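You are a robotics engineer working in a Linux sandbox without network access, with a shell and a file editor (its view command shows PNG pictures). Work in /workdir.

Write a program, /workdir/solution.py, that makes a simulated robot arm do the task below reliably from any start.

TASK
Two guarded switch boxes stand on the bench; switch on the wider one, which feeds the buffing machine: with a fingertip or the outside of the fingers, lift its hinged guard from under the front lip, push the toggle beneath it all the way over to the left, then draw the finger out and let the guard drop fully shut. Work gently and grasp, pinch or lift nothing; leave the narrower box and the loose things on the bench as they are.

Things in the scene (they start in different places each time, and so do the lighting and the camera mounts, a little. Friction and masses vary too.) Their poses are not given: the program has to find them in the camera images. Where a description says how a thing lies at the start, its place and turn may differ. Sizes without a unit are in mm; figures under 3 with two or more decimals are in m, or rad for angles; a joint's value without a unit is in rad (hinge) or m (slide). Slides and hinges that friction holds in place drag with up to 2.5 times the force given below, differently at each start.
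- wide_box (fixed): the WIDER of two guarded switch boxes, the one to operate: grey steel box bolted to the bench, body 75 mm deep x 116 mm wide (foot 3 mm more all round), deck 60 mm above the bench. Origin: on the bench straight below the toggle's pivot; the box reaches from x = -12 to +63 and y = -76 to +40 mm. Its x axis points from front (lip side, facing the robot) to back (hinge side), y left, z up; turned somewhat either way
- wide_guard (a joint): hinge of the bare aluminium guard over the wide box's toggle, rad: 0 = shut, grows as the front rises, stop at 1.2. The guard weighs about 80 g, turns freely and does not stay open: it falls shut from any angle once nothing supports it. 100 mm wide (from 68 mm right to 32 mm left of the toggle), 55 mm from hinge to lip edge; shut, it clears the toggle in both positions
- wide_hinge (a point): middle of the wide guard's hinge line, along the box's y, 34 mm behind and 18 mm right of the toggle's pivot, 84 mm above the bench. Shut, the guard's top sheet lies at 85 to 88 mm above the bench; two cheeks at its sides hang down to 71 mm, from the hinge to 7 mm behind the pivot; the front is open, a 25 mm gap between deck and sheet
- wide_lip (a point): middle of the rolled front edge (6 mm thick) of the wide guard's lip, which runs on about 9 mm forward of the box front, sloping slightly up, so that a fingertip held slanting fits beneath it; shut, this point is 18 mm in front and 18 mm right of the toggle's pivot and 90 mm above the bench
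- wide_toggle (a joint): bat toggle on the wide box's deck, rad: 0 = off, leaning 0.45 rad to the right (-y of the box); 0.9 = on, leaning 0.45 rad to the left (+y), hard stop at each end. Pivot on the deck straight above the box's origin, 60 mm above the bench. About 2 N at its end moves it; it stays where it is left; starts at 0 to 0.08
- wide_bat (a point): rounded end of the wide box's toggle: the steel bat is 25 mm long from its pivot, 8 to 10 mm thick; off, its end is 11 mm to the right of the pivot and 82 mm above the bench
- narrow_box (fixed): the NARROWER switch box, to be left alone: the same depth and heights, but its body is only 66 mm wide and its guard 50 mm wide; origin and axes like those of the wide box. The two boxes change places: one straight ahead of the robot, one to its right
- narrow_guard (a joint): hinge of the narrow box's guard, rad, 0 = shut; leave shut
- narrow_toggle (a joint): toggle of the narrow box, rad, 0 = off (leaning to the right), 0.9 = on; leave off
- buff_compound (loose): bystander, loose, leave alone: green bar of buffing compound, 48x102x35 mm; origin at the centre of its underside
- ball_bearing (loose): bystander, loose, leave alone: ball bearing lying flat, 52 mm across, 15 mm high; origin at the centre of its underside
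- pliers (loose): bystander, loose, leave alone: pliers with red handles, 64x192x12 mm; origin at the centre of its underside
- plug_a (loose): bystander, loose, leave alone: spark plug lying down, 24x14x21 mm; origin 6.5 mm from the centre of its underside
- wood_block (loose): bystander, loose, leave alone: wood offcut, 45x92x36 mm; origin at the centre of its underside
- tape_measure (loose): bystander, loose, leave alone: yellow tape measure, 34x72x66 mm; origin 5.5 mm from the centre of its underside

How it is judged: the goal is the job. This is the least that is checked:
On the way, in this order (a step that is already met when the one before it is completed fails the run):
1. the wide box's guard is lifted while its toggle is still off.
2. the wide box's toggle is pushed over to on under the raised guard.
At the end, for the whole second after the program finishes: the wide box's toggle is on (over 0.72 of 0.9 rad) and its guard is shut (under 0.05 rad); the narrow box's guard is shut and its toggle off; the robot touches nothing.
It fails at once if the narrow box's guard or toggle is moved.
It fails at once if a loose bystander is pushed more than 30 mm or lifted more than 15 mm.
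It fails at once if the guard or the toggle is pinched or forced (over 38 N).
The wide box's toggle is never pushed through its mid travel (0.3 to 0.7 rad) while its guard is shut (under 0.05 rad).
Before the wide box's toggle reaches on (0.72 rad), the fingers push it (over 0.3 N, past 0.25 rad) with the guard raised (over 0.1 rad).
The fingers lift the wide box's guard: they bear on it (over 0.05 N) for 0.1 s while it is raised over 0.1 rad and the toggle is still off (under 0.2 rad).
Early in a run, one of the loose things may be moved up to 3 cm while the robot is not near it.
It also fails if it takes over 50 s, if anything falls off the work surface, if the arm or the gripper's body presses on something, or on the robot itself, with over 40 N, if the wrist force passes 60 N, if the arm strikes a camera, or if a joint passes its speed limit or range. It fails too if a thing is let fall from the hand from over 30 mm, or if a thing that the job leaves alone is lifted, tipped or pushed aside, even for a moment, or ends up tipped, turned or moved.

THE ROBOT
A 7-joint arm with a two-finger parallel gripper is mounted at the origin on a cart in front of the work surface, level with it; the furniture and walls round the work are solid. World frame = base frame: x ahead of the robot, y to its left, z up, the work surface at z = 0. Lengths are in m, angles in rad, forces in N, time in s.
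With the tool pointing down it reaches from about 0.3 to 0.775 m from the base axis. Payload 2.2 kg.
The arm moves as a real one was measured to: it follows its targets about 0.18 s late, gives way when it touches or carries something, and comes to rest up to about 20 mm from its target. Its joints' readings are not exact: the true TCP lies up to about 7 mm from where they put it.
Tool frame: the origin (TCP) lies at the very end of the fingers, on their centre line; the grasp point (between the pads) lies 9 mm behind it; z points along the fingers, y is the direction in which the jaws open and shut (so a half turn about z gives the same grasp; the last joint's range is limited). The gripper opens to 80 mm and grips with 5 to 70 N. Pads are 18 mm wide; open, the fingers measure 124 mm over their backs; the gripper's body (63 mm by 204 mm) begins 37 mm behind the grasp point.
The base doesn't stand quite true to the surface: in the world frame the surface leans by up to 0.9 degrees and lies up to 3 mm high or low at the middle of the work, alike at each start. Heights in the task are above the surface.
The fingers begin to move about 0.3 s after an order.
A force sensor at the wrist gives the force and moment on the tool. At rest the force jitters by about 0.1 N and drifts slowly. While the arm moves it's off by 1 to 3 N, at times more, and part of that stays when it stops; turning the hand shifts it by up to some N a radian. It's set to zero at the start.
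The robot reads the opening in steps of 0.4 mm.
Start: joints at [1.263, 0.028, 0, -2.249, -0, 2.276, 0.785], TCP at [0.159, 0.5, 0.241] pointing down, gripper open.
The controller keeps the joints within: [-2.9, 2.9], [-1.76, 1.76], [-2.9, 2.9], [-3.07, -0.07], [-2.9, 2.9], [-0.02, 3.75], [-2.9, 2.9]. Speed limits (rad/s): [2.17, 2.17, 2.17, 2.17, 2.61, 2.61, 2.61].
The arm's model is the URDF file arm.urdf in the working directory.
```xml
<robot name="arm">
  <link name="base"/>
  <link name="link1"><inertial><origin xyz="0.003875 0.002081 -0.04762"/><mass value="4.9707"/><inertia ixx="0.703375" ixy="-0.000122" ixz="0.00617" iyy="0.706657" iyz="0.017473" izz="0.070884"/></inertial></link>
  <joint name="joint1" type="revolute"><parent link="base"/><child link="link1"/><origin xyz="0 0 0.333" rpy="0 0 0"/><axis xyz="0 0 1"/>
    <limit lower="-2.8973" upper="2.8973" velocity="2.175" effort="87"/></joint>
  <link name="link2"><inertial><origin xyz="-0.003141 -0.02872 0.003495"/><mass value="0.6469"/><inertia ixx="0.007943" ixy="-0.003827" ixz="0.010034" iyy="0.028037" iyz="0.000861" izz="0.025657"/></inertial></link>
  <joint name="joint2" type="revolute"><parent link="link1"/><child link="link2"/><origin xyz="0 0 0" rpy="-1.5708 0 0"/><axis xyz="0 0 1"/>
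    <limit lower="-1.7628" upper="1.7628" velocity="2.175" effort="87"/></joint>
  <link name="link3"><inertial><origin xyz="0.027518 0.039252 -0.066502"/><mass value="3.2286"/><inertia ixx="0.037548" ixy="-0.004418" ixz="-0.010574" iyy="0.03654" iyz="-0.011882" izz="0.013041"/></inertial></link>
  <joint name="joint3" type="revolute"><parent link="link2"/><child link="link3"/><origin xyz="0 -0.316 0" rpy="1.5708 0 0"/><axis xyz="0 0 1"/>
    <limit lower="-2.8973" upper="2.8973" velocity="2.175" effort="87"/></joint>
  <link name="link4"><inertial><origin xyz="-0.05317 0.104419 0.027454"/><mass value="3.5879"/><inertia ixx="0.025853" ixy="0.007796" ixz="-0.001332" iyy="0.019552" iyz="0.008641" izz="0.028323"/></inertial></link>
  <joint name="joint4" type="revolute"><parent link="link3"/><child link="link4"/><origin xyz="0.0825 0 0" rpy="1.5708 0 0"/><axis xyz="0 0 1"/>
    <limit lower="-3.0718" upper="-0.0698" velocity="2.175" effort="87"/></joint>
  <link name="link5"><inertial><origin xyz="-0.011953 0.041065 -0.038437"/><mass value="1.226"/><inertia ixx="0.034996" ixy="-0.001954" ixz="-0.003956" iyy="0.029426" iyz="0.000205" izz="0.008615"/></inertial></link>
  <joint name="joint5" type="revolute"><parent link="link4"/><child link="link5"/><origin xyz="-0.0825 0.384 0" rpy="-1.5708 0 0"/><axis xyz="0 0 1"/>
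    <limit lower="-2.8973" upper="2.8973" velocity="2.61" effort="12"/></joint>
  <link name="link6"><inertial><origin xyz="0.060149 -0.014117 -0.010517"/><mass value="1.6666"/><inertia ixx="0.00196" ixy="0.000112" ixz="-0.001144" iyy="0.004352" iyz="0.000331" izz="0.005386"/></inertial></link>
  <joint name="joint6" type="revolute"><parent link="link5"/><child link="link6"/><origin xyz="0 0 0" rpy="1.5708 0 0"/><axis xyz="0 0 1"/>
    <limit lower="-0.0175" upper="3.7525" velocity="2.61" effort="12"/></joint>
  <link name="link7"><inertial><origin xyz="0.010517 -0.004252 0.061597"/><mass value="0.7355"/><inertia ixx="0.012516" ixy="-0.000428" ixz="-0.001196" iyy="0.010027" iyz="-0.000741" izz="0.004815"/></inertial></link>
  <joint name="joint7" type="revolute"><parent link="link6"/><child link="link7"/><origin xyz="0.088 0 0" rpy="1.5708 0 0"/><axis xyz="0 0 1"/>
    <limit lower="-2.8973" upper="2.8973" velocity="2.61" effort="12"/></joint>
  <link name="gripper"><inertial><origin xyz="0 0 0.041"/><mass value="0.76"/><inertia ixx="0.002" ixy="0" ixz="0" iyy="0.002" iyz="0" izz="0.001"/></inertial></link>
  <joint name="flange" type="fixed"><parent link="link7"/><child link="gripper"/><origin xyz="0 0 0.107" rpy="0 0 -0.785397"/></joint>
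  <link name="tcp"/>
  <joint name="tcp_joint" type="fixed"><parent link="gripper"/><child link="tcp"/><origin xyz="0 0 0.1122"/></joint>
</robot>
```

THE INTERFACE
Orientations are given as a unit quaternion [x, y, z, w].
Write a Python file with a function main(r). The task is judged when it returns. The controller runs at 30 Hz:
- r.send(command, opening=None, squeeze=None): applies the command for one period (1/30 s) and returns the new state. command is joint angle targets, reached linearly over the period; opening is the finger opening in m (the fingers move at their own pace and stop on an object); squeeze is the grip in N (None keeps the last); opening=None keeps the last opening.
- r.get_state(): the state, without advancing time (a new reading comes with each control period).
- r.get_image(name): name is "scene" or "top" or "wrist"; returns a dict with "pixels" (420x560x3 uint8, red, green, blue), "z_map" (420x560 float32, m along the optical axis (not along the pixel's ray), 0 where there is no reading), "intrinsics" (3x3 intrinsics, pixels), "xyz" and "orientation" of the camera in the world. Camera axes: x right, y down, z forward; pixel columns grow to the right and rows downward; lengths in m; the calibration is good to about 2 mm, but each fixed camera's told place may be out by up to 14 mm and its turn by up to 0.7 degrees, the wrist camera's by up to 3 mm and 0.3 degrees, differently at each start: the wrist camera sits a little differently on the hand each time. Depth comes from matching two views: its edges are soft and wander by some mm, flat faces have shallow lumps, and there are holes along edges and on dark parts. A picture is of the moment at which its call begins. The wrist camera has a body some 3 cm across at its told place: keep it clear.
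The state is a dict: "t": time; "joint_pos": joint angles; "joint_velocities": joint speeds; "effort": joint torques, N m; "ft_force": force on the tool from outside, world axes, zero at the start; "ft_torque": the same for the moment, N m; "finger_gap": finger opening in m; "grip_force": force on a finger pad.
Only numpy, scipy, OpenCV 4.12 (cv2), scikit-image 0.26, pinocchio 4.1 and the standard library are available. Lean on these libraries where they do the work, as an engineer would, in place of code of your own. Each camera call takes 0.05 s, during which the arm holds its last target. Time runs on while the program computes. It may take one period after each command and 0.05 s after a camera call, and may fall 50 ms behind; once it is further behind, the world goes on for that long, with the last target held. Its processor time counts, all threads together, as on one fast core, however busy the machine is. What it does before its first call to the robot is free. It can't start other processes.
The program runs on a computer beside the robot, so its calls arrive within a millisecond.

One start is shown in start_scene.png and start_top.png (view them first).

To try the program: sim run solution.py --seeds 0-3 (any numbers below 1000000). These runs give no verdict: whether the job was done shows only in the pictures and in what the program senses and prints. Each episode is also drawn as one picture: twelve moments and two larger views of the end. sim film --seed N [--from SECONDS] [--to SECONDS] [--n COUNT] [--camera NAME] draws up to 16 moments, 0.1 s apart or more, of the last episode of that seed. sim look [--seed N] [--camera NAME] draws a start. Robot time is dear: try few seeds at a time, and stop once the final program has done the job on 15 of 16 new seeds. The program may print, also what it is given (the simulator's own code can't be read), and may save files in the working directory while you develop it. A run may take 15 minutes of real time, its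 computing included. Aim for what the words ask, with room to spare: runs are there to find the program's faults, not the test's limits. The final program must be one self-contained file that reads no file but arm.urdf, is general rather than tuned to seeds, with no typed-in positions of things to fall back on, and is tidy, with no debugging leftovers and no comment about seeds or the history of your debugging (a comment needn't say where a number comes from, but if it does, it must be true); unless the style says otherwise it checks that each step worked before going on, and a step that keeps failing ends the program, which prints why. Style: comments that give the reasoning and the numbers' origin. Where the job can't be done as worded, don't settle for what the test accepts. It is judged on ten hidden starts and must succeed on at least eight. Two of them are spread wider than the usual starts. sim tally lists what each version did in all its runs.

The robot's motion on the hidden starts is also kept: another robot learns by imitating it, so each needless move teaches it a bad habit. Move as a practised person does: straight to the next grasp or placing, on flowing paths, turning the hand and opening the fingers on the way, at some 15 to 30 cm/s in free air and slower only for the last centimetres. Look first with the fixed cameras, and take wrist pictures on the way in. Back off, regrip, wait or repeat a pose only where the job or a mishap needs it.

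View /workdir/start_scene.png

View /workdir/start_top.png

```bash
cd /workdir; ls -la; sim --help; sim run --help; sim film --help; sim look --help; nproc; python3 -c "import numpy, scipy, cv2, pinocchio; print('ok')"; python3 -c "import matplotlib"; python3 -c "import mujoco"
```

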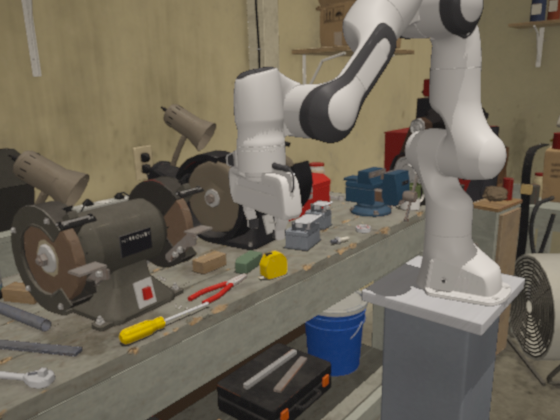

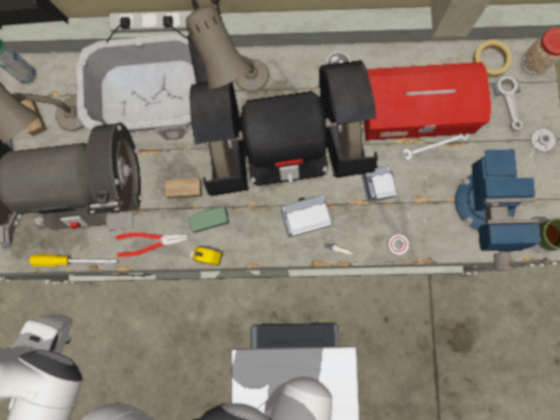

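```text
total 588
drwxr-xr-x  3 agent agent   4096 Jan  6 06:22 .
drwxr-xr-x 23 root  root    4096 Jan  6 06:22 ..
-rw-r--r--  1 agent agent   3571 Jan  1  1970 arm.urdf
drwxr-xr-x  2 agent agent   4096 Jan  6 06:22 pics
-rw-r--r--  1 agent agent 272948 Jan  1  1970 start_scene.png
-rw-r--r--  1 agent agent 308855 Jan  1  1970 start_top.png
usage: sim [-h] {run,look,film,tally} ...

positional arguments:
  {run,look,film,tally}

options:
  -h, --help            show this help message and exit
usage: sim run [-h] [--seeds SEEDS] [--film] program

positional arguments:
  program

options:
  -h, --help     show this help message and exit
  --seeds SEEDS
  --film
usage: sim film [-h] [--seed SEED] [--from START] [--to STOP] [--n N]
                [--camera CAMERA]

options:
  -h, --help       show this help message and exit
  --seed SEED
  --from START
  --to STOP
  --n N
  --camera CAMERA
usage: sim look [-h] [--seed SEED] [--camera CAMERA]

options:
  -h, --help       show this help message and exit
  --seed SEED
  --camera CAMERA
4
ok
Traceback (most recent call last):
  File "<string>", line 1, in <module>
    import matplotlib
ModuleNotFoundError: No module named 'matplotlib'
```

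```bash
cd /workdir; for s in 1 2 3; do sim look --seed $s --camera top; done; sim look --seed 1 --camera wrist; sim look --seed 1; ls pics; sim tally
```

```text
picture: /workdir/pics/look_1.png
picture: /workdir/pics/look_2.png
picture: /workdir/pics/look_3.png
picture: /workdir/pics/look_4.png
picture: /workdir/pics/look_5.png
look_1.png
look_2.png
look_3.png
look_4.png
look_5.png
no runs yet
```

```bash
cd /workdir; python3 -c "
import cv2,numpy as np
im=[cv2.imread(f'pics/look_{i}.png') for i in range(1,6)]
print([i.shape for i in im])
cv2.imwrite('pics/m.png',np.vstack([np.hstack(im[:2]),np.hstack(im[2:4])]))"
```

View /workdir/pics/m.png

```text
[(420, 560, 3), (420, 560, 3), (420, 560, 3), (420, 560, 3), (420, 560, 3)]
```

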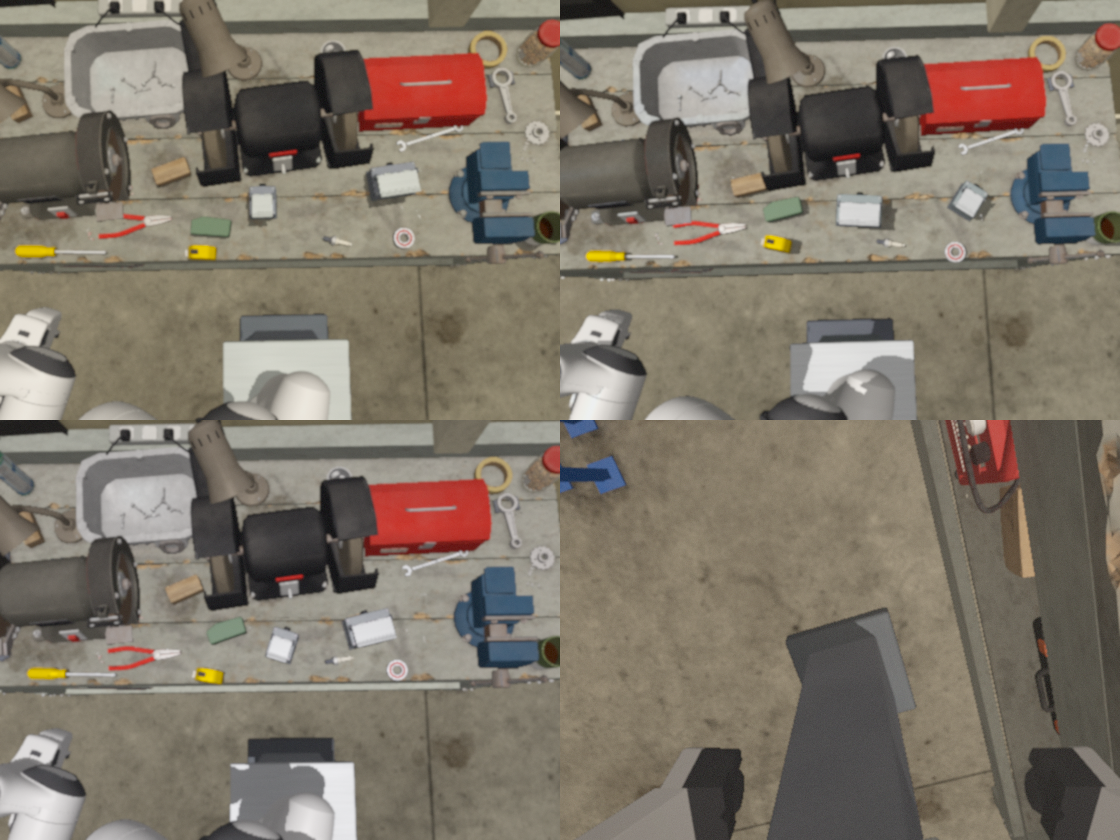

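```bash
cd /workdir; mkdir -p data dev; cat > dev/cap.py <<'E'
import numpy as np, pickle, os
def main(r):
    d={n:r.get_image(n) for n in ("top","scene","wrist")}
    d['state']=r.get_state()
    k=len([f for f in os.listdir('/workdir/data') if f.startswith('cap')])
    pickle.dump(d,open(f'/workdir/data/cap{k}.pkl','wb'))
    for n in ("top","scene","wrist"): print(n,d[n]['xyz'],d[n]['orientation'],np.array(d[n]['intrinsics']).ravel())
    print(d['state'])
E
for s in 0 1 2 3; do sim run dev/cap.py --seeds $s; done; ls data
```

```text
seed 0: ran (1.45 s)
  peaks (forces smoothed over 0.04 s; joint_speed as a share of its limit): {'wrist_N': 0.04, 'joint_speed': 0.0}
  printed:
    top [0.29140519 0.0388374  1.38610315] [-0.70364645  0.70508277 -0.06643819  0.05767079] [527.58610995   0.         283.97221643   0.         527.58610995
     203.84139158   0.           0.           1.        ]
    scene [-0.4432068   1.15187227  0.46654175] [-0.25154321  0.7520389  -0.57316098  0.20651876] [497.81608487   0.         282.04264808   0.         497.81608487
     218.0581388    0.           0.           1.        ]
    wrist [0.16811906 0.57519606 0.33003438] [ 0.97226651 -0.15076707 -0.02761459  0.17664812] [398.90120716   0.         281.99551841   0.         398.90120716
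     204.90497299   0.           0.           1.        ]
    {'t': 0.15, 'joint_pos': array([ 1.26290512e+00,  3.41290485e-02,  9.94284982e-05, -2.24838857e+00,
           -4.91717513e-06,  2.27627239e+00,  7.85401011e-01]), 'joint_velocities': array([-4.37444223e-04,  2.28278548e-04, -1.74586734e-04, -3.70662042e-05,
            9.34223363e-05, -3.06751581e-04, -2.89178020e-04]), 'effort': array([  0.1909573 , -30.02006294,   0.24933144,  21.56415384,
             0.52076512,   2.44735185,   0.05825441]), 'ft_force': array([-0.00127808,  0.06842343, -0.0359745 ]), 'ft_torque': array([ 0.0170972 ,  0.0065438 , -0.00182789]), 'grip_force': 0.0, 'finger_gap': 0.08041}
1 run
seed 1: ran (1.45 s)
  peaks (forces smoothed over 0.04 s; joint_speed as a share of its limit): {'wrist_N': 0.04, 'joint_speed': 0.0}
  printed:
    top [0.28132519 0.03105241 1.37531364] [-0.69862559  0.71142123 -0.05742227  0.05004797] [527.58610995   0.         283.97221643   0.         527.58610995
     203.84139158   0.           0.           1.        ]
    scene [-0.42355698  1.17254033  0.46139948] [-0.26845325  0.74575831 -0.57285724  0.2088348 ] [497.81608487   0.         282.04264808   0.         497.81608487
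     218.0581388    0.           0.           1.        ]
    wrist [0.16811974 0.57519579 0.33003458] [ 0.97226651 -0.15076707 -0.02761459  0.17664812] [398.90120716   0.         281.99551841   0.         398.90120716
     204.90497299   0.           0.           1.        ]
    {'t': 0.15, 'joint_pos': array([ 1.26289674e+00,  3.41212404e-02,  1.00922672e-04, -2.24839288e+00,
           -2.05344275e-06,  2.27627558e+00,  7.85399962e-01]), 'joint_velocities': array([ 1.70746038e-04, -6.30260204e-04, -1.34770751e-04,  3.78966412e-05,
            4.81594292e-04,  2.62213036e-04,  2.74274210e-04]), 'effort': array([  0.2052555 , -30.03246818,   0.17980842,  21.55668466,
             0.44347762,   2.56077809,   0.08830568]), 'ft_force': array([0.03837611, 0.02026336, 0.00344289]), 'ft_torque': array([-0.00600187, -0.00176264, -0.00995667]), 'grip_force': 0.0, 'finger_gap': 0.08041}
1 run
seed 2: ran (1.45 s)
  peaks (forces smoothed over 0.04 s; joint_speed as a share of its limit): {'wrist_N': 0.04, 'joint_speed': 0.0}
  printed:
    top [0.2744773  0.02010206 1.41321463] [-0.69365649  0.71496187 -0.06304944  0.06078624] [527.58610995   0.         283.97221643   0.         527.58610995
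     203.84139158   0.           0.           1.        ]
    scene [-0.4504375   1.15802464  0.4671118 ] [-0.26769876  0.74817926 -0.57212155  0.20308152] [497.81608487   0.         282.04264808   0.         497.81608487
     218.0581388    0.           0.           1.        ]
    wrist [0.16812509 0.57519398 0.33003713] [ 0.97226651 -0.15076707 -0.02761459  0.17664812] [398.90120716   0.         281.99551841   0.         398.90120716
     204.90497299   0.           0.           1.        ]
    {'t': 0.15, 'joint_pos': array([ 1.26290621e+00,  3.41236703e-02,  1.05648235e-04, -2.24839753e+00,
            1.37221089e-06,  2.27627104e+00,  7.85406555e-01]), 'joint_velocities': array([-0.00081397,  0.00069159,  0.00039056,  0.00030918, -0.00045357,
            0.00019464, -0.00084656]), 'effort': array([ 1.92961725e-01, -3.00292701e+01,  2.15107064e-01,  2.15448123e+01,
            3.95296439e-01,  2.53600649e+00,  2.36709184e-02]), 'ft_force': array([-0.04652249, -0.00250391,  0.01076572]), 'ft_torque': array([ 0.00835697, -0.00446322, -0.0125581 ]), 'grip_force': 0.0, 'finger_gap': 0.08041}
1 run
seed 3: ran (1.45 s)
  peaks (forces smoothed over 0.04 s; joint_speed as a share of its limit): {'wrist_N': 0.04, 'joint_speed': 0.0}
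  printed:
    top [0.28882042 0.02010268 1.40649382] [-0.70088734  0.70881292 -0.06015426  0.05217893] [527.58610995   0.         283.97221643   0.         527.58610995
     203.84139158   0.           0.           1.        ]
    scene [-0.43829828  1.17155817  0.47185483] [-0.277301    0.73898237 -0.5806294   0.19969656] [497.81608487   0.         282.04264808   0.         497.81608487
     218.0581388    0.           0.           1.        ]
    wrist [0.16812099 0.57519505 0.33003423] [ 0.97226651 -0.15076707 -0.02761459  0.17664812] [398.90120716   0.         281.99551841   0.         398.90120716
     204.90497299   0.           0.           1.        ]
    {'t': 0.15, 'joint_pos': array([ 1.26290747e+00,  3.41392912e-02,  1.02513486e-04, -2.24839906e+00,
           -1.14148133e-06,  2.27626519e+00,  7.85399136e-01]), 'joint_velocities': array([-3.65444730e-04,  1.41994479e-05,  3.30326636e-04,  3.38824145e-04,
            6.11080894e-04,  4.28244926e-04,  3.44247342e-04]), 'effort': array([ 1.94296863e-01, -3.00595225e+01,  2.19331851e-01,  2.15604359e+01,
            4.72993688e-01,  2.42944560e+00, -2.60468871e-02]), 'ft_force': array([-0.00532762, -0.02224492, -0.04230364]), 'ft_torque': array([-0.00547556,  0.00497837, -0.00603723]), 'grip_force': 0.0, 'finger_gap': 0.08041}
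1 run
cap0.pkl
cap1.pkl
cap2.pkl
cap3.pkl
```

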